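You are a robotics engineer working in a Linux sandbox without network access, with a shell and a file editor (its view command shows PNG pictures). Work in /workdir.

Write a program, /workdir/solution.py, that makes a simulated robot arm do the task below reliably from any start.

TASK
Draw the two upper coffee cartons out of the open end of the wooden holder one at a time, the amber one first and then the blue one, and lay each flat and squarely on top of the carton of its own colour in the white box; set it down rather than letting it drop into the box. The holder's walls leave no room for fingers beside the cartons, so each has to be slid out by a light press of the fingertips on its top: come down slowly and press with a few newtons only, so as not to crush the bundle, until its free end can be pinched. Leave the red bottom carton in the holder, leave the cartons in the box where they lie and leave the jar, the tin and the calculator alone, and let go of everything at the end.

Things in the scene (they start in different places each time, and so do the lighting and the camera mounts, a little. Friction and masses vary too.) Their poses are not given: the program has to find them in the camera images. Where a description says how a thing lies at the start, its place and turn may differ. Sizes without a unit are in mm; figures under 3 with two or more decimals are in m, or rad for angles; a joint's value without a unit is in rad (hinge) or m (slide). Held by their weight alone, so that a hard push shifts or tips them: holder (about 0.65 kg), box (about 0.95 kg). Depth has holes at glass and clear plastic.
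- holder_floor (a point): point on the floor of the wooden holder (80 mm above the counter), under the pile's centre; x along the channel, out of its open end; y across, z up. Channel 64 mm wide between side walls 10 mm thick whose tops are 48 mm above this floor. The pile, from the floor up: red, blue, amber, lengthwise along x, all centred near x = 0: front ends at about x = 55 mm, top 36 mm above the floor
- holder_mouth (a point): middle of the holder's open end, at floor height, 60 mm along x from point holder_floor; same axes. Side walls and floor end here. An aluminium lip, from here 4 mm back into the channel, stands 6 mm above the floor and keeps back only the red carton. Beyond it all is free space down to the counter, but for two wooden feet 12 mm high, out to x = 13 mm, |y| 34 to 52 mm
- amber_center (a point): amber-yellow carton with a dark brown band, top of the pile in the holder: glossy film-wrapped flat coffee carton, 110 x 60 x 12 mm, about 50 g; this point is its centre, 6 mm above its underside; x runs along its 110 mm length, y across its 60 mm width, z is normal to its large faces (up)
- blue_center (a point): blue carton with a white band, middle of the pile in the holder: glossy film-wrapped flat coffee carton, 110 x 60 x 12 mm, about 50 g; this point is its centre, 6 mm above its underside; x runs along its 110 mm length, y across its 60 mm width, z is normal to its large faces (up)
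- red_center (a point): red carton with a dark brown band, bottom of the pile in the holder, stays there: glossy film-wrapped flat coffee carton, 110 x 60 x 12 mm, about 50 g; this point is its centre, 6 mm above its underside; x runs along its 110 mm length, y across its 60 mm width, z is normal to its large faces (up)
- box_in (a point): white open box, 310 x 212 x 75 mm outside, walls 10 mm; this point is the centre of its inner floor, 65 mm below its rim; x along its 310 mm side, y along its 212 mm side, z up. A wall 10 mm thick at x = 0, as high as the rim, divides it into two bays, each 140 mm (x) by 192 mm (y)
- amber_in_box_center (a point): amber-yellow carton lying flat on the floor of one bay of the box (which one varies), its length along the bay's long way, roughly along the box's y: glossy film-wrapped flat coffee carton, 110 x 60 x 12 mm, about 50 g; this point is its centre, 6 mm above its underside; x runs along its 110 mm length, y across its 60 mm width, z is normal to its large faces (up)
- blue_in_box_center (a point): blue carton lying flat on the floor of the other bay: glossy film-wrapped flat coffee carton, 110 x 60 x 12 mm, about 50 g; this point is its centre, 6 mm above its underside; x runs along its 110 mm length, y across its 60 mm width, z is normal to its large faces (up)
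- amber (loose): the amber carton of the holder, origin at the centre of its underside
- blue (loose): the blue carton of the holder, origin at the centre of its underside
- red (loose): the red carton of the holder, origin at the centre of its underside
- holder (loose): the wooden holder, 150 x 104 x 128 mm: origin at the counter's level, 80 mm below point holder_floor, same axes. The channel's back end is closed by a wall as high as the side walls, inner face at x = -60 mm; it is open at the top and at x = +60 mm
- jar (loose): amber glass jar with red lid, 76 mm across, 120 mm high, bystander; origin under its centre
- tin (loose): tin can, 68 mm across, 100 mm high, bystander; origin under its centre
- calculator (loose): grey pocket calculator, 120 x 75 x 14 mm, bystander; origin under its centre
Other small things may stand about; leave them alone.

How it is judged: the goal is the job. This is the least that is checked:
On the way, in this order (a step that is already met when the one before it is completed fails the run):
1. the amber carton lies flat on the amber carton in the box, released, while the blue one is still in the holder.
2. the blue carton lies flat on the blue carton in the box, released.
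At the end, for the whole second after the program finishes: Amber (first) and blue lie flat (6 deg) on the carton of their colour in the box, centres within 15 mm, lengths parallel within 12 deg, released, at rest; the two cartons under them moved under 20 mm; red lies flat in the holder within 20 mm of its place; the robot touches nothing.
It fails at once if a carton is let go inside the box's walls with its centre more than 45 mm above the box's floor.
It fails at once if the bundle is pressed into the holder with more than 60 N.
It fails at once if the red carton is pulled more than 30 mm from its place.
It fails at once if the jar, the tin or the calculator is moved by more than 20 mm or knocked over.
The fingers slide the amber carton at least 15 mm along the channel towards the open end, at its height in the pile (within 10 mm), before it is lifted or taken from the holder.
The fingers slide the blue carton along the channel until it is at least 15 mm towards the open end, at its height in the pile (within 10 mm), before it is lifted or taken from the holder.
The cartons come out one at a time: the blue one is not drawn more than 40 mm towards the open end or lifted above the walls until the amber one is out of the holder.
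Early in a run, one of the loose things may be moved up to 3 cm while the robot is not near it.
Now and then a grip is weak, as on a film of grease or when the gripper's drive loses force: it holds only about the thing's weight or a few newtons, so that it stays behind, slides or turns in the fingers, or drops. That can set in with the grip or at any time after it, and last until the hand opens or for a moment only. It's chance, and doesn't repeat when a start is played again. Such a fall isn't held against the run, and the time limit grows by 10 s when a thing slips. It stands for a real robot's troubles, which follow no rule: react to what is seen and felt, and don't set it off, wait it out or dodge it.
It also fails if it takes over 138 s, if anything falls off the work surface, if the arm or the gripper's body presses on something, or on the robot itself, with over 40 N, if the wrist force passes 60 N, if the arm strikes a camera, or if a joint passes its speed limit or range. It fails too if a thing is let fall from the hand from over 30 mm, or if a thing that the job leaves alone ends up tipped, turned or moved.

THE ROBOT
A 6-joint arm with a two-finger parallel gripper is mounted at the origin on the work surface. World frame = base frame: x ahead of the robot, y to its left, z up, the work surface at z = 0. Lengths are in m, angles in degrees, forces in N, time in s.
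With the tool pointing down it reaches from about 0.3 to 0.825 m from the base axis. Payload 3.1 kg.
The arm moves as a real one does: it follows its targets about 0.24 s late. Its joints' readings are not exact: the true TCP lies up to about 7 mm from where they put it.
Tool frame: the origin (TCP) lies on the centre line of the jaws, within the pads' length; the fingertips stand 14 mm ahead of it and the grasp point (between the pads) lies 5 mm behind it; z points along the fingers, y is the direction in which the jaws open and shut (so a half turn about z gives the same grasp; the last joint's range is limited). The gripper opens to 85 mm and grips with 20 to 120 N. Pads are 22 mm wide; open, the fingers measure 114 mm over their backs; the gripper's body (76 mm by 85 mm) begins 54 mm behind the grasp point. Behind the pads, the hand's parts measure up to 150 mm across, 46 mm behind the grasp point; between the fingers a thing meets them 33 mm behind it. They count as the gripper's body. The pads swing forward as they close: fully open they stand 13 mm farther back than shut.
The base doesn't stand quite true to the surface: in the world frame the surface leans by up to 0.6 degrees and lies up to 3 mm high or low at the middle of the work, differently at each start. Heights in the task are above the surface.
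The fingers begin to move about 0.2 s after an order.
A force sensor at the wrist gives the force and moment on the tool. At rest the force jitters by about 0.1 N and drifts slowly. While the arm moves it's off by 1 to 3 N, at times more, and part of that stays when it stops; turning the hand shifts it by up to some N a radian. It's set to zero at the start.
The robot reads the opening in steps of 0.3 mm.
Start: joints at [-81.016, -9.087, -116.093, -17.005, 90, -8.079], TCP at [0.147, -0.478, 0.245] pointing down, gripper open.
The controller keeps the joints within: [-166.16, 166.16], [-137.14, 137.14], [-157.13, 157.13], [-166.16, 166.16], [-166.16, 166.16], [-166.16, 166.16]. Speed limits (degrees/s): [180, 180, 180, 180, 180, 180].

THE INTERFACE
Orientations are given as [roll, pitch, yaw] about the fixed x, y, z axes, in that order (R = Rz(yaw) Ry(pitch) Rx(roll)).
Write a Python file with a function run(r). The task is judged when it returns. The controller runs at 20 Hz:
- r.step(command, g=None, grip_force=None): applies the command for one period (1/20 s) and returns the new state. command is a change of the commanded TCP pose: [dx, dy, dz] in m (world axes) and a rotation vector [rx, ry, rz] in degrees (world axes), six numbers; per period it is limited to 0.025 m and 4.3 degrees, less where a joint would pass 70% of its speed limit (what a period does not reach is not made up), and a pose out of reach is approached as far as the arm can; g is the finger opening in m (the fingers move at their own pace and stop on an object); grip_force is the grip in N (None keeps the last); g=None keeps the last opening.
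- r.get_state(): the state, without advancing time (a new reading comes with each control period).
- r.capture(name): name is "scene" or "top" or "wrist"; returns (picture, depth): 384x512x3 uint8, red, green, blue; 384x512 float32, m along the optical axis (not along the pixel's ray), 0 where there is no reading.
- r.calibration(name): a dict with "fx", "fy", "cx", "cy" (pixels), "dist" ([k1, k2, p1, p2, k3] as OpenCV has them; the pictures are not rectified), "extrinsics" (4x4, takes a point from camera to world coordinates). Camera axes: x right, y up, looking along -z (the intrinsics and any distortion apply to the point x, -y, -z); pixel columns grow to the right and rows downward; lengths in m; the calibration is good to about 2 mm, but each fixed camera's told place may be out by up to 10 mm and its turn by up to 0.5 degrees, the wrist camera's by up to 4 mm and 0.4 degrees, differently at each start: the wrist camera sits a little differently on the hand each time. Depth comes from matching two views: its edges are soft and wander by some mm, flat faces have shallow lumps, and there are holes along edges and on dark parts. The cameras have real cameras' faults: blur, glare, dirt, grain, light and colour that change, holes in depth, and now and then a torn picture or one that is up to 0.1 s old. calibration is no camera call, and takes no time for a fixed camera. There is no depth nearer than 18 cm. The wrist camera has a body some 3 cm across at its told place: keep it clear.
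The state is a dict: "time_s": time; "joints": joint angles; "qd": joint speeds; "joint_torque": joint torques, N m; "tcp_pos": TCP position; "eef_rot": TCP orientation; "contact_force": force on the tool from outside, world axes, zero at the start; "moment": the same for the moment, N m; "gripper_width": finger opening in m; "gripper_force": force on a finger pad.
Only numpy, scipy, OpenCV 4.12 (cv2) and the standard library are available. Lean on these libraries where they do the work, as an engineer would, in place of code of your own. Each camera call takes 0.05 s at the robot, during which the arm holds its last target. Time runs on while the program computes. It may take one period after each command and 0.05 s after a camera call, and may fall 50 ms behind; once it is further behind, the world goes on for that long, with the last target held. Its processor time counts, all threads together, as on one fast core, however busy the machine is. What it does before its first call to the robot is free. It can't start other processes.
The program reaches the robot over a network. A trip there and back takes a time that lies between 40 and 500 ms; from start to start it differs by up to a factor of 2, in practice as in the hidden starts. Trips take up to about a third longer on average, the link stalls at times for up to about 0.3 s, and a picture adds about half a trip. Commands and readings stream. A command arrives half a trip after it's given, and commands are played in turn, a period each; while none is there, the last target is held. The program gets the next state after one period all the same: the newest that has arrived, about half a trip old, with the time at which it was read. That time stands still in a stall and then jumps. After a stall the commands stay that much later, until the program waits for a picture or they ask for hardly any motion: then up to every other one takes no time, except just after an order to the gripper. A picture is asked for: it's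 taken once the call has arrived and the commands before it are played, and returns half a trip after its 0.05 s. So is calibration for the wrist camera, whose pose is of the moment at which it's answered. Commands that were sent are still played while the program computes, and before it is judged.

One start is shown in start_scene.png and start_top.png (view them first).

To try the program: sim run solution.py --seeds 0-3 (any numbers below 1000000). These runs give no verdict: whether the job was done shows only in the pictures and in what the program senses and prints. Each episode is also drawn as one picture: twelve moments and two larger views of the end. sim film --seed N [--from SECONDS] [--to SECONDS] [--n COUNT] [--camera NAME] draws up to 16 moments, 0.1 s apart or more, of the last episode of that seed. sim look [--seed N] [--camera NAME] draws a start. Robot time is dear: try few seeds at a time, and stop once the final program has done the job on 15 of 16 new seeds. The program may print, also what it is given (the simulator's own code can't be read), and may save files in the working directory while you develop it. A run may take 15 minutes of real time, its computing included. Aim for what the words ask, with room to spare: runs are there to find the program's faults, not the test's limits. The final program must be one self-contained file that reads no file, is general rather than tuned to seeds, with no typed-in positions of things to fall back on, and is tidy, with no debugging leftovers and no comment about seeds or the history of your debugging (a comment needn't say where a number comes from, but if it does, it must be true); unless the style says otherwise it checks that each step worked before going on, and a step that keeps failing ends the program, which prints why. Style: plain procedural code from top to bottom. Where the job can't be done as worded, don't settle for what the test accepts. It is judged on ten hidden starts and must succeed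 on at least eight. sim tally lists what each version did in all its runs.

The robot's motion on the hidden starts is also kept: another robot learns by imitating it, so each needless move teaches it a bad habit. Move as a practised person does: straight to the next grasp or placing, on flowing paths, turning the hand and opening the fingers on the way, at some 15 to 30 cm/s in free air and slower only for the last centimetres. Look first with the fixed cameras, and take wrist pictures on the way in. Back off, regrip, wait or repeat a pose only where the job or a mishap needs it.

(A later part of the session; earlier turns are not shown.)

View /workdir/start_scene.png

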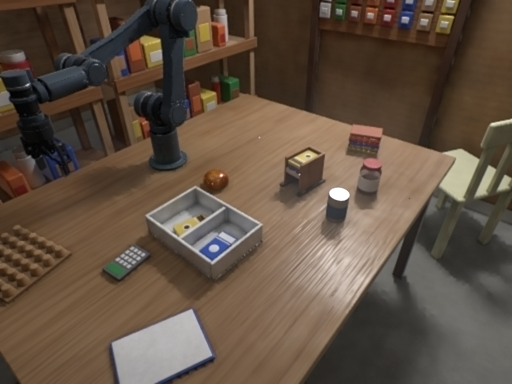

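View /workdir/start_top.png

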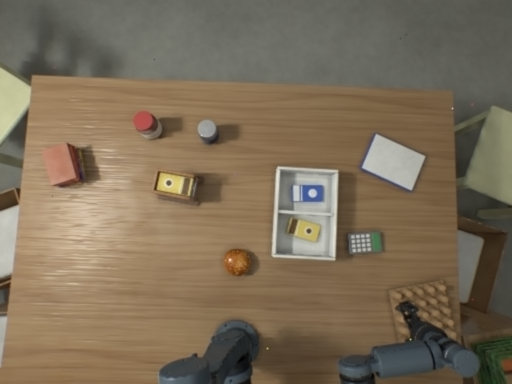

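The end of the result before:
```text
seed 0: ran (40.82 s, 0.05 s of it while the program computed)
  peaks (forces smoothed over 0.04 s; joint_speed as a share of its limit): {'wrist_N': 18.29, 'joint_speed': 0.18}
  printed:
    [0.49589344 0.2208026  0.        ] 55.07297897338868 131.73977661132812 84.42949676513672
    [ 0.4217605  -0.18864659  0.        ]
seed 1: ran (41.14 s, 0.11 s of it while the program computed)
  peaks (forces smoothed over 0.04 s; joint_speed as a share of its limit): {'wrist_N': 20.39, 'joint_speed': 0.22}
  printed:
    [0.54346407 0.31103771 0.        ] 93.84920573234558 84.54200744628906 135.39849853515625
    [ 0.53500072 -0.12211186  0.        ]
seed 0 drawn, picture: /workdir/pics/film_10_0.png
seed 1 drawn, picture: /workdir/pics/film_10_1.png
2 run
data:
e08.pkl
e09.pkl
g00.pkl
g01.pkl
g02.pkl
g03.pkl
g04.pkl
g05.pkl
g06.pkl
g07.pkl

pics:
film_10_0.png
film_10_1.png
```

```bash
cd /workdir; cat > v3.py <<'E'
import pickle,numpy as np,cv2,sys
np.set_printoptions(precision=1,suppress=True,linewidth=200)
LOG,PICS=pickle.load(open(sys.argv[1],'rb'))
L=[]
for t,im,d,c,s in PICS[1:]:
    x=im[...,::-1].copy();cv2.putText(x,t,(5,20),0,.7,(0,255,0),2);L.append(x)
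while len(L)%4:L.append(L[0]*0)
cv2.imwrite('d.png',np.vstack([np.hstack(L[i:i+4]) for i in range(0,len(L),4)]))
for i,(t,p,y,s) in enumerate(LOG):
    if i%(6 if t in('fly','pull','up') else 3 if t!='hold' else 1)==0: print(i,t,'%.2f'%s['time_s'],p*1000,(s['tcp_pos']-p)*1000,'%.1f'%(s['eef_rot'][2]-y),s['eef_rot'][:2],s['contact_force'],'%.1f %.1f'%(s['gripper_width']*1000,s['gripper_force']),s['moment']*100)
E
python3 v3.py data/e08.pkl
```

View /workdir/d.png

View /workdir/pics/film_10_0.png

```text
0 fly 1.14 [ 147.5 -477.6  245. ] [-1.8  1.  -1.3] -0.2 [-179.9    0.4] [-0.1 -0.  -0.1] 85.4 0.0 [-0.7 -0.2 -0.3]
6 fly 1.45 [ 167.7 -459.   245.3] [-22.  -17.5  -1.6] -5.1 [-179.9    0.4] [ 0.   0.1 -0.1] 85.4 0.0 [ 0.6  0.4 -0.2]
12 fly 1.75 [ 212.  -418.3  245.8] [-62.3 -56.7   2.6] -14.6 [179.9  -0.1] [-0.3  0.1  0.3] 63.9 0.0 [-1.5  0.2 -1.1]
18 fly 2.04 [ 272.5 -362.9  246.6] [-96.5 -90.    1.2] -23.1 [179.8  -0.3] [-0.5  0.3  0.6] 18.8 0.0 [-0.2  1.   0.1]
24 fly 2.35 [ 341.  -300.1  247.5] [-115.7 -108.6    0.9] -27.9 [179.8  -0.3] [0.3 1.2 1.1] 0.0 0.0 [0.2 0.7 1.4]
30 fly 2.64 [ 409.5 -237.2  248.4] [-123.6 -116.9    0.9] -29.9 [179.8  -0.3] [1.8 1.6 0.9] 0.0 0.0 [0.2 0.3 2.3]
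36 fly 2.94 [ 470.  -181.8  249.2] [-118.1 -107.4   -2.3] -28.1 [179.9   0.1] [-0.2  0.9  0.5] 0.0 0.0 [2.1 0.9 2.7]
42 fly 3.25 [ 514.3 -141.1  249.7] [-95.3 -85.   -2.3] -22.3 [-180.     0.2] [ 1.5  4.3 -1.6] 0.0 0.0 [ 2.3 -0.4  5.1]
48 fly 3.52 [ 534.5 -122.5  250. ] [-63.3 -54.9  -1.6] -14.4 [-180.     0.3] [-2.5  3.7 -0.9] 0.0 0.0 [ 2.8 -1.3  6.9]
54 fly 3.83 [ 535.  -122.1  250. ] [-20.7 -13.6  -0.7] -4.1 [-179.9    0.2] [ 0.6  3.9 -0.6] 0.0 0.0 [ 1.9 -2.1  6. ]
60 fly 4.92 [ 535.  -121.6  250. ] [-0.3 -0.5  0.3] -0.1 [-180.   -0.] [ 0.2  3.8 -0.1] 0.0 0.0 [1.6 0.3 6.9]
66 fly 5.20 [535.4 -98.  248.4] [ -0.6 -24.1   1.9] -3.9 [-180.   -0.] [ 0.3  3.8 -0.1] 0.0 0.0 [1.9 0.6 6.6]
72 fly 5.53 [536.2 -46.1 245. ] [ -0.3 -72.    5.6] -11.5 [180.  -0.] [0.7 3.5 0.5] 0.0 0.0 [1.5 0.4 5.4]
78 fly 5.82 [537.3  24.4 240.3] [  -1.5 -114.1    7.8] -18.2 [179.7   0.2] [-0.8  3.1 -0.9] 0.0 0.0 [-4.1  1.5  5.8]
84 fly 6.12 [538.6 104.4 235. ] [  -1.4 -135.1    9.6] -21.9 [179.8   0.1] [ 0.2  4.9 -0. ] 0.0 0.0 [1.9 0.2 6.6]
90 fly 6.42 [539.8 184.4 229.7] [  -1.7 -144.7   12.9] -23.4 [179.6  -0.1] [-0.3  5.3  1.4] 0.0 0.0 [1.9 1.4 6.4]
96 fly 6.72 [540.9 255.  225. ] [  -3.8 -136.     8.6] -22.0 [179.9   0.2] [-3.   1.6  1.5] 0.0 0.0 [1.7 0.8 7.3]
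102 fly 7.02 [541.7 306.8 221.6] [  -3.4 -110.3    7. ] -17.7 [180.    0.2] [-2.2  4.4 -0.4] 0.0 0.0 [3.6 0.8 7.4]
108 fly 7.32 [542.1 330.5 220. ] [ -3.6 -66.1   4.2] -10.5 [-180.     0.2] [-2.9  3.2 -0.3] 0.0 0.0 [2.8 1.1 5.7]
114 fly 7.62 [542.1 331.  220. ] [ -2.1 -16.6   2.4] -3.0 [179.9  -0.3] [-3.1  4.1 -0.8] 0.0 0.0 [2.9 1.  6.6]
120 fly 7.91 [542.1 331.  220. ] [-0.4 -2.   0.6] -0.4 [180.   -0.1] [-2.7  4.3  0.3] 0.0 0.0 [3.2 1.7 5.8]
126 fly 8.98 [542.1 331.  210.6] [-0.3  0.   9.7] 0.0 [-180.   -0.] [-2.6  4.4  0.1] 0.0 0.0 [2.2 1.5 6.3]
132 fly 9.28 [542.1 331.  185.5] [-0.3  0.  34.1] 0.0 [-179.9    0. ] [-2.6  4.6  0.3] 0.0 0.0 [2.3 1.9 5.7]
138 fly 9.57 [542.1 331.  163.6] [ 0.6  0.5 42.9] 0.0 [179.9  -0. ] [-2.5  5.5  1. ] 0.0 0.0 [3.8 2.2 6.4]
144 fly 9.88 [542.1 331.  160. ] [-0.1  0.1 20.9] 0.0 [-180.    0.] [-2.2  4.1  0.7] 0.0 0.0 [1.4 1.8 5.4]
150 fly 10.18 [542.1 331.  160. ] [-0.3  0.   3.5] 0.0 [-180.    0.] [-2.5  4.7  0.6] 0.0 0.0 [2.4 2.4 5.4]
156 down 11.23 [542.1 331.  159.1] [-0.3  0.   1.2] 0.0 [180.  -0.] [-2.4  4.4  0.1] 0.0 0.0 [2.4 1.9 4.5]
159 down 11.38 [542.1 331.  158.2] [-0.3  0.   2.1] 0.0 [180.  -0.] [-2.4  4.4  0.1] 0.0 0.0 [1.7 1.1 4.9]
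162 down 11.53 [542.1 331.  157.3] [-0.3  0.   2.9] 0.0 [-180.    0.] [-2.4  4.3  0.1] 0.0 0.0 [1.5 1.4 5.2]
165 down 11.67 [542.1 331.  156.4] [-0.1  0.1  3.7] 0.0 [180.  -0.] [-2.7  4.1  0.2] 0.0 0.0 [1.8 1.3 6.5]
168 down 11.83 [542.1 331.  155.5] [-0.3  0.   3.3] 0.0 [-180.    0.] [-2.6  4.4  0.3] 0.0 0.0 [2.7 1.9 6.8]
171 down 11.97 [542.1 331.  154.6] [-0.3  0.   3.5] 0.0 [-180.    0.] [-2.5  4.   0.1] 0.0 0.0 [2.5 1.9 6.3]
174 down 12.12 [542.1 331.  153.7] [-0.3  0.   3.5] 0.0 [-180.    0.] [-2.3  4.3 -0.1] 0.0 0.0 [2.1 2.2 5.6]
177 down 12.28 [542.1 331.  152.8] [-0.3  0.   3.5] 0.0 [-180.    0.] [-2.5  4.4 -0. ] 0.0 0.0 [1.9 0.8 4.9]
180 down 12.43 [542.1 331.  151.9] [-0.3  0.   3.5] 0.0 [180.  -0.] [-2.5  4.2  0.2] 0.0 0.0 [1.9 1.2 6.3]
183 down 12.58 [542.1 331.  151. ] [-0.3  0.   3.5] 0.0 [180.   0.] [-2.5  4.6  0.2] 0.0 0.0 [3.4 1.6 5.6]
186 down 12.72 [542.1 331.  150.1] [-0.3  0.   3.6] 0.0 [180.  -0.] [-2.8  4.3  0.6] 0.0 0.0 [2.  1.1 6.3]
189 down 12.88 [542.1 331.  149.2] [-0.3  0.   3.5] 0.0 [180.  -0.] [-2.4  4.4  0.2] 0.0 0.0 [3.2 1.3 5.1]
192 down 13.03 [542.1 331.  148.3] [-0.3  0.   3.5] 0.0 [-180.   -0.] [-2.7  4.4  0.4] 0.0 0.0 [1.7 1.8 6.7]
195 down 13.17 [542.1 331.  147.4] [-0.3  0.   3.6] 0.0 [180.  -0.] [-2.6  4.7  0.4] 0.0 0.0 [1.7 1.5 5.8]
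198 down 13.32 [542.1 331.  146.5] [-0.3  0.   3.5] 0.0 [180.   0.] [-2.4  4.7  0.1] 0.0 0.0 [2.7 1.3 4.6]
201 down 13.48 [542.1 331.  145.6] [-0.3  0.   3.5] 0.0 [-180.    0.] [-2.7  4.2  0.2] 0.0 0.0 [2.7 1.6 6. ]
204 down 13.62 [542.1 331.  144.7] [-0.3  0.   3.5] 0.0 [-180.    0.] [-2.4  4.4  0.2] 0.0 0.0 [1.1 1.6 6.2]
207 down 13.78 [542.1 331.  143.8] [-0.3  0.   3.5] 0.0 [180.  -0.] [-2.6  4.4  0.1] 0.0 0.0 [2.1 1.3 6.3]
210 down 13.92 [542.1 331.  142.9] [-0.3  0.   3.6] 0.0 [-180.   -0.] [-2.6  4.5  0.1] 0.0 0.0 [1.6 1.2 5.6]
213 down 14.08 [542.1 331.  142. ] [-0.3  0.   3.5] 0.0 [-180.    0.] [-2.3  4.5  0.1] 0.0 0.0 [1.8 0.7 5.9]
216 down 14.23 [542.1 331.  141.1] [-0.3  0.   3.5] 0.0 [180.  -0.] [-2.6  4.4  0.5] 0.0 0.0 [2.1 1.6 6. ]
219 down 14.38 [542.1 331.  140.2] [-0.3  0.   3.5] 0.0 [-180.   -0.] [-2.7  4.5  0.3] 0.0 0.0 [1.9 1.2 5.8]
222 down 14.52 [542.1 331.  139.3] [-0.3  0.   3.6] 0.0 [-180.   -0.] [-2.8  4.7  0. ] 0.0 0.0 [1.9 1.4 7.1]
225 down 14.68 [542.1 331.  138.4] [-0.3  0.   3.5] 0.0 [-180.    0.] [-2.4  4.5 -0. ] 0.0 0.0 [2.4 1.9 5. ]
228 down 14.82 [542.1 331.  137.5] [-0.3  0.   3.5] 0.0 [-180.    0.] [-2.4  4.3  0.1] 0.0 0.0 [2.4 1.2 5.1]
231 down 14.97 [542.1 331.  136.6] [-0.3  0.   3.6] 0.0 [-180.    0.] [-2.7  4.4  0.2] 0.0 0.0 [1.9 1.2 6.2]
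234 down 15.12 [542.1 331.  135.7] [-0.3  0.   3.6] 0.0 [-180.   -0.] [-2.6  4.3  0.1] 0.0 0.0 [2.9 1.5 6. ]
237 down 15.28 [542.1 331.  134.8] [-0.3  0.   3.5] 0.0 [180.  -0.] [-2.6  4.6 -0.1] 0.0 0.0 [2.3 1.7 7.3]
240 down 15.43 [542.1 331.  133.9] [-0.3  0.   3.5] 0.0 [-180.   -0.] [-2.7  4.2  0.4] 0.0 0.0 [2.1 1.4 5.5]
243 down 15.53 [542.1 331.  133. ] [-0.3  0.   3.8] 0.0 [180.  -0.] [-2.6  4.5  0. ] 0.0 0.0 [2.4 2.4 6.4]
246 down 15.73 [542.1 331.  132.1] [-0.3  0.   3.5] 0.0 [180.  -0.] [-2.6  4.6 -0.2] 0.0 0.0 [0.5 2.  5.1]
249 down 15.88 [542.1 331.  131.2] [-0.3  0.   3.6] 0.0 [-180.    0.] [-2.7  4.3 -0. ] 0.0 0.0 [1.9 2.4 6.3]
252 down 16.02 [542.1 331.  130.3] [-0.3  0.   3.7] 0.0 [180.  -0.] [-2.7  4.3  0.1] 0.0 0.0 [2.1 1.4 6.5]
255 down 16.18 [542.1 331.  129.4] [-0.3  0.   3.6] 0.0 [-180.    0.] [-2.9  4.6  0.1] 0.0 0.0 [2.1 1.  6.1]
258 down 16.32 [542.1 331.  128.5] [-0.3  0.   3.7] 0.0 [-180.    0.] [-2.5  4.6  0.2] 0.0 0.0 [1.5 1.1 5.2]
261 down 16.47 [542.1 331.  127.6] [-0.3  0.   3.7] 0.0 [180.  -0.] [-2.6  4.4 -0.2] 0.0 0.0 [2.3 0.9 6.3]
264 down 16.63 [542.1 331.  126.7] [-0.3  0.   3.6] 0.0 [-180.   -0.] [-2.6  4.5  0.1] 0.0 0.0 [1.6 3.2 6.6]
267 down 16.77 [542.1 331.  125.8] [-0.3  0.   3.6] 0.0 [-180.   -0.] [-2.6  4.4  0.1] 0.0 0.0 [3.1 1.2 6.1]
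270 down 16.93 [542.1 331.  124.9] [-0.3  0.   3.6] 0.0 [180.  -0.] [-2.5  4.4  0.3] 0.0 0.0 [1.5 1.5 5.9]
273 down 17.07 [542.1 331.  124. ] [-0.3  0.   3.6] 0.0 [-180.    0.] [-2.7  4.3 -0.1] 0.0 0.0 [2.3 0.2 5.7]
276 down 17.23 [542.1 331.  123.1] [-0.3  0.   3.6] 0.0 [-180.   -0.] [-2.5  4.4  0. ] 0.0 0.0 [1.9 0.6 5.5]
279 down 17.38 [542.1 331.  122.2] [-0.3  0.   3.6] 0.0 [180.  -0.] [-3.2  4.2  1.3] 0.0 1.0 [-2.9 12.3  5.1]
282 down 17.53 [542.1 331.  121.3] [0.2 0.2 4.5] 0.0 [179.9  -0. ] [-3.5  3.9  4.1] 0.0 2.1 [-11.   24.1   4.7]
283 hold 17.58 [542.1 331.  121.3] [0.3 0.3 4.5] 0.0 [179.9  -0.1] [-3.9  3.7  5.2] 0.0 2.7 [-13.8  30.    4. ]
284 hold 17.63 [542.1 331.  121.3] [0.4 0.4 4.4] 0.0 [179.8  -0.1] [-4.2  3.5  6.3] 0.0 3.1 [-16.2  32.6   4.5]
285 hold 17.67 [542.1 331.  121.3] [0.5 0.4 4.4] 0.0 [179.8  -0.1] [-4.3  3.4  7. ] 0.0 3.5 [-18.3  36.    4.5]
286 hold 17.73 [542.1 331.  121.3] [0.7 0.5 4.4] 0.0 [179.8  -0.1] [-4.3  3.8  7.7] 0.0 3.8 [-19.3  37.2   3.3]
287 hold 17.78 [542.1 331.  121.3] [0.9 0.6 4.4] 0.0 [179.7  -0.1] [-4.5  3.4  8.6] 0.0 4.3 [-22.5  42.9   3. ]
288 hold 17.82 [542.1 331.  121.3] [1.  0.6 4.4] 0.0 [179.7  -0.1] [-4.6  3.4  9.2] 0.0 4.6 [-21.1  43.    2.8]
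289 hold 17.88 [542.1 331.  121.3] [1.1 0.7 4.4] 0.0 [179.7  -0.1] [-5.8  2.7 10.8] 0.0 5.3 [-33.4  69.1   3.5]
290 hold 17.92 [542.1 331.  121.3] [1.1 0.7 4.4] 0.0 [179.6  -0.1] [-6.6  2.6 11.8] 0.0 5.9 [-37.4  85.3   4. ]
291 hold 17.98 [542.1 331.  121.3] [1.2 0.8 4.4] 0.0 [179.6  -0.1] [-6.9  2.6 12.4] 0.0 6.1 [-36.9  84.7   4.4]
292 hold 18.03 [542.1 331.  121.3] [1.3 0.8 4.3] 0.0 [179.6  -0.2] [-7.1  2.6 13. ] 0.0 6.4 [-37.3  91.5   2.9]
293 hold 18.07 [542.1 331.  121.3] [1.4 0.9 4.4] 0.0 [179.6  -0.2] [-7.   2.7 13.4] 0.0 6.5 [-38.   91.8   4.2]
294 hold 18.13 [542.1 331.  121.3] [1.5 0.9 4.4] 0.0 [179.6  -0.2] [-7.2  2.5 13.4] 0.0 6.6 [-40.7  90.9   4.3]
295 hold 18.18 [542.1 331.  121.3] [1.5 0.9 4.4] 0.0 [179.6  -0.2] [-7.2  2.4 13.6] 0.0 6.7 [-39.   92.9   4.1]
296 hold 18.23 [542.1 331.  121.3] [1.5 0.9 4.4] 0.0 [179.5  -0.2] [-7.2  2.4 13.6] 0.0 6.7 [-39.5  92.5   4.2]
297 hold 18.28 [542.1 331.  121.3] [1.5 0.9 4.4] 0.0 [179.5  -0.2] [-7.2  2.3 13.7] 0.0 6.7 [-39.9  92.8   3.8]
298 hold 18.33 [542.1 331.  121.3] [1.5 0.9 4.4] 0.0 [179.5  -0.2] [-7.1  2.3 13.6] 0.0 6.8 [-39.9  93.9   4.1]
299 hold 18.38 [542.1 331.  121.3] [1.5 0.9 4.4] 0.0 [179.5  -0.2] [-7.2  2.3 13.8] 0.0 6.8 [-40.4  94.    3.9]
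300 hold 18.43 [542.1 331.  121.3] [1.6 0.9 4.4] 0.0 [179.5  -0.2] [-7.3  2.3 13.6] 0.0 6.8 [-40.2  93.2   3.2]
301 hold 18.48 [542.1 331.  121.3] [1.5 0.9 4.3] 0.0 [179.5  -0.2] [-7.2  2.3 13.7] 0.0 6.8 [-40.3  92.4   3.4]
302 hold 18.53 [542.1 331.  121.3] [1.6 0.9 4.4] 0.0 [179.5  -0.2] [-7.2  2.3 13.8] 0.0 6.8 [-40.2  93.6   2.9]
303 slide 19.34 [542.2 330.  121.3] [1.5 1.9 4.3] 0.0 [179.5  -0.2] [-7.3  2.3 13.7] 0.0 6.8 [-41.8  94.3   4.5]
306 slide 19.49 [542.4 327.  121.3] [1.3 4.9 4.3] 0.0 [179.5  -0.2] [-7.2  2.3 13.8] 0.0 6.8 [-40.3  94.4   5. ]
309 slide 19.64 [542.6 324.  121.3] [1.1 7.9 4.3] 0.0 [179.5  -0.2] [-7.3  2.1 13.8] 0.0 6.8 [-40.6  94.6   3.8]
312 slide 19.79 [542.8 321.  121.3] [ 0.8 10.9  4.3] 0.1 [179.5  -0.2] [-6.   2.7 15.3] 0.0 7.6 [-27.7  71.4   3.4]
315 slide 19.93 [543.  318.  121.3] [ 0.6 13.9  4.3] 0.2 [179.4  -0.2] [-4.7  3.7 18.4] 0.0 9.2 [-12.   42.2   2.8]
318 slide 20.09 [543.2 315.  121.3] [ 0.3 16.4  4.3] 0.4 [179.4  -0.4] [-3.2  9.8 18.7] 0.0 9.4 [100.7   8.1   3.7]
321 slide 20.24 [543.4 312.  121.3] [ 0.2 17.   4.3] 0.4 [179.4  -0.4] [-3.1 10.  19.1] 0.0 9.5 [102.5  11.    6.3]
324 slide 20.38 [543.6 309.  121.3] [ 0.2 17.2  4.3] 0.4 [179.3  -0.4] [-2.6  9.4 19.1] 0.0 9.5 [102.5   9.1   7.7]
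327 slide 20.54 [543.8 306.  121.3] [ 0.3 17.1  4.3] 0.4 [179.3  -0.4] [-2.7  9.8 19.3] 0.0 9.5 [100.9   8.3   7.3]
330 slide 20.68 [544.  303.1 121.3] [ 0.3 17.2  4.3] 0.4 [179.3  -0.4] [-3.1  9.4 19.3] 0.0 9.4 [101.3   7.8   7.1]
333 slide 20.83 [544.2 300.1 121.3] [ 0.3 17.2  4.3] 0.4 [179.3  -0.4] [-3.   9.2 19.2] 0.0 9.4 [102.5   7.    5.9]
336 slide 20.98 [544.4 297.1 121.3] [ 0.4 17.3  4.3] 0.4 [179.3  -0.4] [-2.8  9.5 18.8] 0.0 9.4 [100.3   7.6   7.2]
339 slide 21.14 [544.6 294.1 121.3] [ 0.4 17.2  4.3] 0.4 [179.3  -0.4] [-3.   9.7 18.5] 0.0 9.4 [100.3   7.3   8.2]
342 slide 21.29 [544.8 291.1 121.3] [ 0.5 17.2  4.3] 0.4 [179.3  -0.4] [-2.6  9.9 18.8] 0.0 9.4 [101.6   6.9   6.8]
345 hold2 21.44 [544.9 289.1 121.3] [ 0.6 16.2  4.4] 0.4 [179.3  -0.4] [-2.8  9.3 19. ] 0.0 9.5 [101.4   7.4   7.4]
348 hold2 21.58 [544.9 289.1 121.3] [ 0.8 13.3  4.4] 0.4 [179.3  -0.4] [-3.1  9.5 19. ] 0.0 9.5 [101.2   6.4   8.4]
351 hold2 21.73 [544.9 289.1 121.3] [ 1.  10.3  4.3] 0.4 [179.3  -0.4] [-2.9  9.1 19.7] 0.0 9.5 [102.8   7.4   7.3]
354 hold2 21.89 [544.9 289.1 121.3] [1.2 7.8 4.3] 0.4 [179.3  -0.4] [-3.2  9.3 19. ] 0.0 9.5 [101.4   7.6   8. ]
357 hold2 22.04 [544.9 289.1 121.3] [1.3 6.9 4.4] 0.4 [179.3  -0.4] [-2.8  9.5 18.9] 0.0 9.5 [101.8   5.9   7.7]
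360 up 22.96 [544.9 289.1 121.7] [1.3 6.4 3.9] 0.4 [179.3  -0.4] [-2.9  9.7 19. ] 0.0 9.4 [101.7   6.5   8.6]
366 up 23.26 [544.9 289.1 136.3] [  1.3   6.5 -10.6] 0.4 [179.3  -0.4] [-2.8  9.6 18.9] 0.0 9.4 [101.9   6.5   7.4]
372 up 23.56 [544.9 289.1 150.9] [ -0.4   4.1 -25.1] 0.3 [179.7  -0.2] [-1.2  6.1  7.6] -0.0 3.9 [ 29.  -29.3   7.1]
378 up 23.86 [545.6 279.7 151.3] [ -3.2  10.1 -14.1] 0.1 [-179.6    0.1] [-3.   4.7  0.5] 0.0 0.0 [3.1 0.7 4.6]
384 up 24.16 [547.3 254.7 151.3] [-2.8 33.1 -1.6] 0.0 [-180.    0.] [-3.1  4.6  0.1] 7.1 0.0 [2.2 3.5 6.4]
390 up 24.46 [548.7 232.9 151.3] [-1.6 40.2  2. ] 0.0 [179.9  -0. ] [-2.1  4.2  0.5] 51.9 0.0 [3.1 2.5 4.7]
396 up 24.75 [549.  229.2 151.3] [-1.4 19.7  0.5] -0.0 [-179.9    0. ] [-1.6  5.1 -1.6] 84.9 0.0 [1.  0.9 6.2]
402 up 25.05 [549.  229.2 151.3] [-0.3  3.   0.4] -0.0 [-180.    0.] [-2.6  4.4  0.1] 84.9 0.0 [0.8 1.8 6.2]
408 dn2 26.11 [549.  229.2 148.8] [-0.3  0.   2.8] 0.0 [180.   0.] [-2.5  4.6  0.1] 84.9 0.0 [2.4 1.8 5. ]
411 dn2 26.26 [549.  229.2 142.4] [-0.3  0.   9.2] 0.0 [-180.    0.] [-2.4  4.7  0. ] 84.9 0.0 [1.8 1.2 6.4]
414 dn2 26.40 [549.  229.2 133.8] [-0.2  0.  17.9] 0.0 [180.   0.] [-2.7  4.5 -0.3] 84.9 0.0 [1.8 3.  6.6]
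417 dn2 26.52 [549.  229.2 124.6] [-0.1  0.1 27. ] 0.0 [179.9  -0. ] [-2.7  4.4 -0.1] 84.9 0.0 [1.6 1.1 4.3]
420 dn2 26.71 [549.  229.2 116.5] [ 0.3  0.2 31.4] 0.0 [179.7  -0.1] [-3.3  4.2  0.7] 84.9 0.0 [2.7 2.  4.6]
423 dn2 26.85 [549.  229.2 111.2] [-0.   0.1 28.1] 0.0 [179.8  -0. ] [-3.6  4.4  0.3] 84.9 0.0 [2.4 1.6 5.8]
426 dn2 27.01 [549.  229.2 110. ] [-0.2  0.  19.1] 0.0 [180.  -0.] [-2.3  4.6  0.6] 84.9 0.0 [2.5 0.8 6.3]
429 dn2 27.16 [549.  229.2 110. ] [-0.3  0.  10.6] 0.0 [-180.    0.] [-2.1  4.5  0.3] 84.9 0.0 [2.8 1.1 6.3]
432 dn2 27.29 [549.  229.2 110. ] [-0.3 -0.   5. ] 0.0 [-180.    0.] [-2.8  4.5 -0.1] 84.9 0.0 [3.1 1.4 6. ]
435 dn2 27.46 [549.  229.2 110. ] [-0.3  0.   1.7] 0.0 [-180.    0.] [-2.8  4.6 -0.3] 84.9 0.0 [2.  1.6 5.5]
438 grip 28.35 [549.  229.2 110. ] [-0.3  0.   0.3] 0.0 [180.   0.] [-2.5  4.5  0.1] 84.9 0.0 [2.7 1.6 6.1]
441 grip 28.52 [549.  229.2 110. ] [-0.3  0.   0.3] 0.0 [-180.    0.] [-2.5  4.3  0.2] 84.9 0.0 [1.7 1.3 5.1]
444 grip 28.68 [549.  229.2 110. ] [-0.3  0.   0.3] 0.0 [180.   0.] [-2.5  4.4  0.1] 84.9 0.0 [2.9 0.9 6.2]
447 grip 28.81 [549.  229.2 110. ] [-0.3  0.   0.3] 0.0 [180.   0.] [-2.4  4.4  0.4] 84.4 0.0 [2.3 1.6 5.4]
450 grip 28.98 [549.  229.2 110. ] [0.6 0.7 1.7] 0.3 [179.7   0. ] [-0.2  5.6  4.1] 67.4 44.1 [ 12.7 -56.4   2. ]
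453 grip 29.12 [549.  229.2 110. ] [0.5 0.8 1.6] 0.3 [179.8  -0.1] [-2.1  4.8  5.7] 67.4 43.4 [ 10.7 -20.7  17.2]
456 grip 29.27 [549.  229.2 110. ] [0.5 0.8 1.6] 0.3 [179.8  -0.1] [-2.2  4.7  5.7] 67.4 43.5 [ 10.4 -21.9  17.1]
459 grip 29.43 [549.  229.2 110. ] [0.5 0.8 1.6] 0.3 [179.8  -0.1] [-2.4  4.9  5.9] 67.4 43.6 [ 14.7 -17.3  17.8]
462 grip 29.57 [549.  229.2 110. ] [0.5 0.8 1.6] 0.3 [179.8  -0.1] [-2.3  4.9  5.9] 67.4 43.6 [ 15.7 -17.7  17.4]
468 pull 30.62 [549.5 220.9 110.5] [-0.   9.1  1.2] 0.3 [179.8  -0.1] [-2.4  4.9  5.9] 67.4 43.6 [ 14.7 -17.9  18. ]
474 pull 30.93 [550.9 201.1 111.5] [-1.2 28.2  0.1] 0.3 [179.8  -0.1] [-3.   8.3  7.3] 67.4 43.2 [80.3  2.8 10.3]
480 pull 31.23 [552.4 177.5 112.6] [-1.4 40.2 -1.2] 0.3 [179.8  -0.1] [-2.7  9.4 11.1] 67.4 43.2 [95.1  1.4  8.4]
486 pull 31.52 [553.8 157.7 113.6] [-1.8 39.5 -2.1] 0.3 [179.9  -0.1] [-2.4  9.2  7.7] 67.4 43.5 [81.5 -8.1  9.2]
492 pull 31.82 [554.3 149.4 114. ] [-1.3 24.8 -2.5] 0.3 [-180.    -0.1] [-3.1  7.8  6.3] 67.4 43.8 [ 65.6 -22.8   9.2]
498 pull 32.12 [554.3 149.4 124.8] [ -0.9   7.2 -13.1] 0.1 [-179.8   -0. ] [-2.4  6.2  0.1] 67.2 44.3 [ 38.8 -41.   15.2]
504 pull 32.42 [554.3 149.4 146.4] [ -0.8   0.1 -31.4] -0.1 [-179.9    0. ] [-1.8  5.3 -3.9] 66.9 45.3 [  4.5 -50.9   0.3]
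510 pull 32.73 [554.3 149.4 162.6] [ -2.4  -2.  -35.1] -0.1 [-179.7    0.4] [-1.9  4.6 -5. ] 66.3 44.7 [ -1.3 -26.3   0.7]
516 pull 33.02 [554.3 149.4 164. ] [  0.2  -1.  -12.8] -0.1 [179.9   0.1] [-1.2  5.  -3.4] 62.8 41.3 [ -0.7 -79.  -13.5]
522 pull 33.32 [554.3 149.4 164. ] [ 0.8 -2.6 -1. ] -0.0 [179.9  -0.2] [-3.1  3.7  1.4] 40.1 0.5 [ 5.8 12.4  3.3]
528 pull 34.40 [553.3 130.5 161.4] [ 0.7 19.   3. ] 0.0 [-180.   -0.] [-2.6  4.3 -0.1] 40.1 0.0 [1.4 1.5 5.8]
534 pull 34.71 [550.7  82.1 154.5] [ 3.6 66.9 11.2] 0.2 [179.9  -0. ] [-2.9  3.9 -0.2] 40.1 0.0 [3.4 0.5 5.9]
540 pull 35.01 [547.3  17.  145.3] [  5.6 103.6  15.6] 0.2 [180.  -0.] [-3.8  3.1 -0.1] 40.1 0.0 [3.6 0.6 5.2]
546 pull 35.31 [543.5 -52.4 135.5] [  6.9 119.1  17.5] -0.0 [180.  -0.] [-1.2  4.2 -0.3] 40.1 0.0 [3.6 1.2 5.8]
552 pull 35.61 [ 540.3 -113.4  126.9] [  6.9 114.   17.7] -0.0 [179.9   0. ] [-2.7  3.3  1.2] 40.1 0.0 [3.1 1.5 5.9]
558 pull 35.89 [ 538.2 -153.3  121.2] [ 6.3 90.1 17.7] -0.1 [179.6   0.1] [-3.2  4.7  0.8] 40.1 0.0 [1.9 2.2 6.1]
564 pull 36.21 [ 537.7 -162.   120. ] [-0.6 38.9  6.1] -0.2 [-179.9   -0. ] [-2.8  4.1 -1.9] 40.1 0.0 [1.3 1.6 6.2]
570 pull 36.51 [ 537.7 -162.   120. ] [-1.6  4.   1.4] -0.3 [-179.8    0.4] [-2.8  3.9  0.1] 40.1 0.0 [-1.4  0.7  6. ]
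576 pull 37.59 [ 537.7 -162.   116.9] [-0.3  0.   3.4] 0.0 [-180.    0.] [-2.6  4.5  0.1] 40.1 0.0 [3.1 1.1 5.7]
582 pull 37.89 [ 537.7 -162.   105. ] [-0.1 -0.  15.1] 0.0 [180.   0.] [-2.5  4.5  0.3] 40.1 0.0 [3.2 0.2 6.6]
588 pull 38.17 [ 537.7 -162.    93.1] [ 2. -1. 24.] 0.0 [179.7   0.2] [-2.7  4.5  0.4] 40.1 0.0 [3.  2.3 5.9]
594 pull 38.49 [ 537.7 -162.    90. ] [ 0.4 -0.3 12.6] 0.0 [179.9   0. ] [-2.1  4.5  0.1] 40.1 0.0 [3.2 1.8 4.7]
600 pull 38.79 [ 537.7 -162.    90. ] [-0.2 -0.   2.6] 0.0 [-180.    0.] [-2.5  4.3  0.5] 40.1 0.0 [2.7 1.1 6.3]
```

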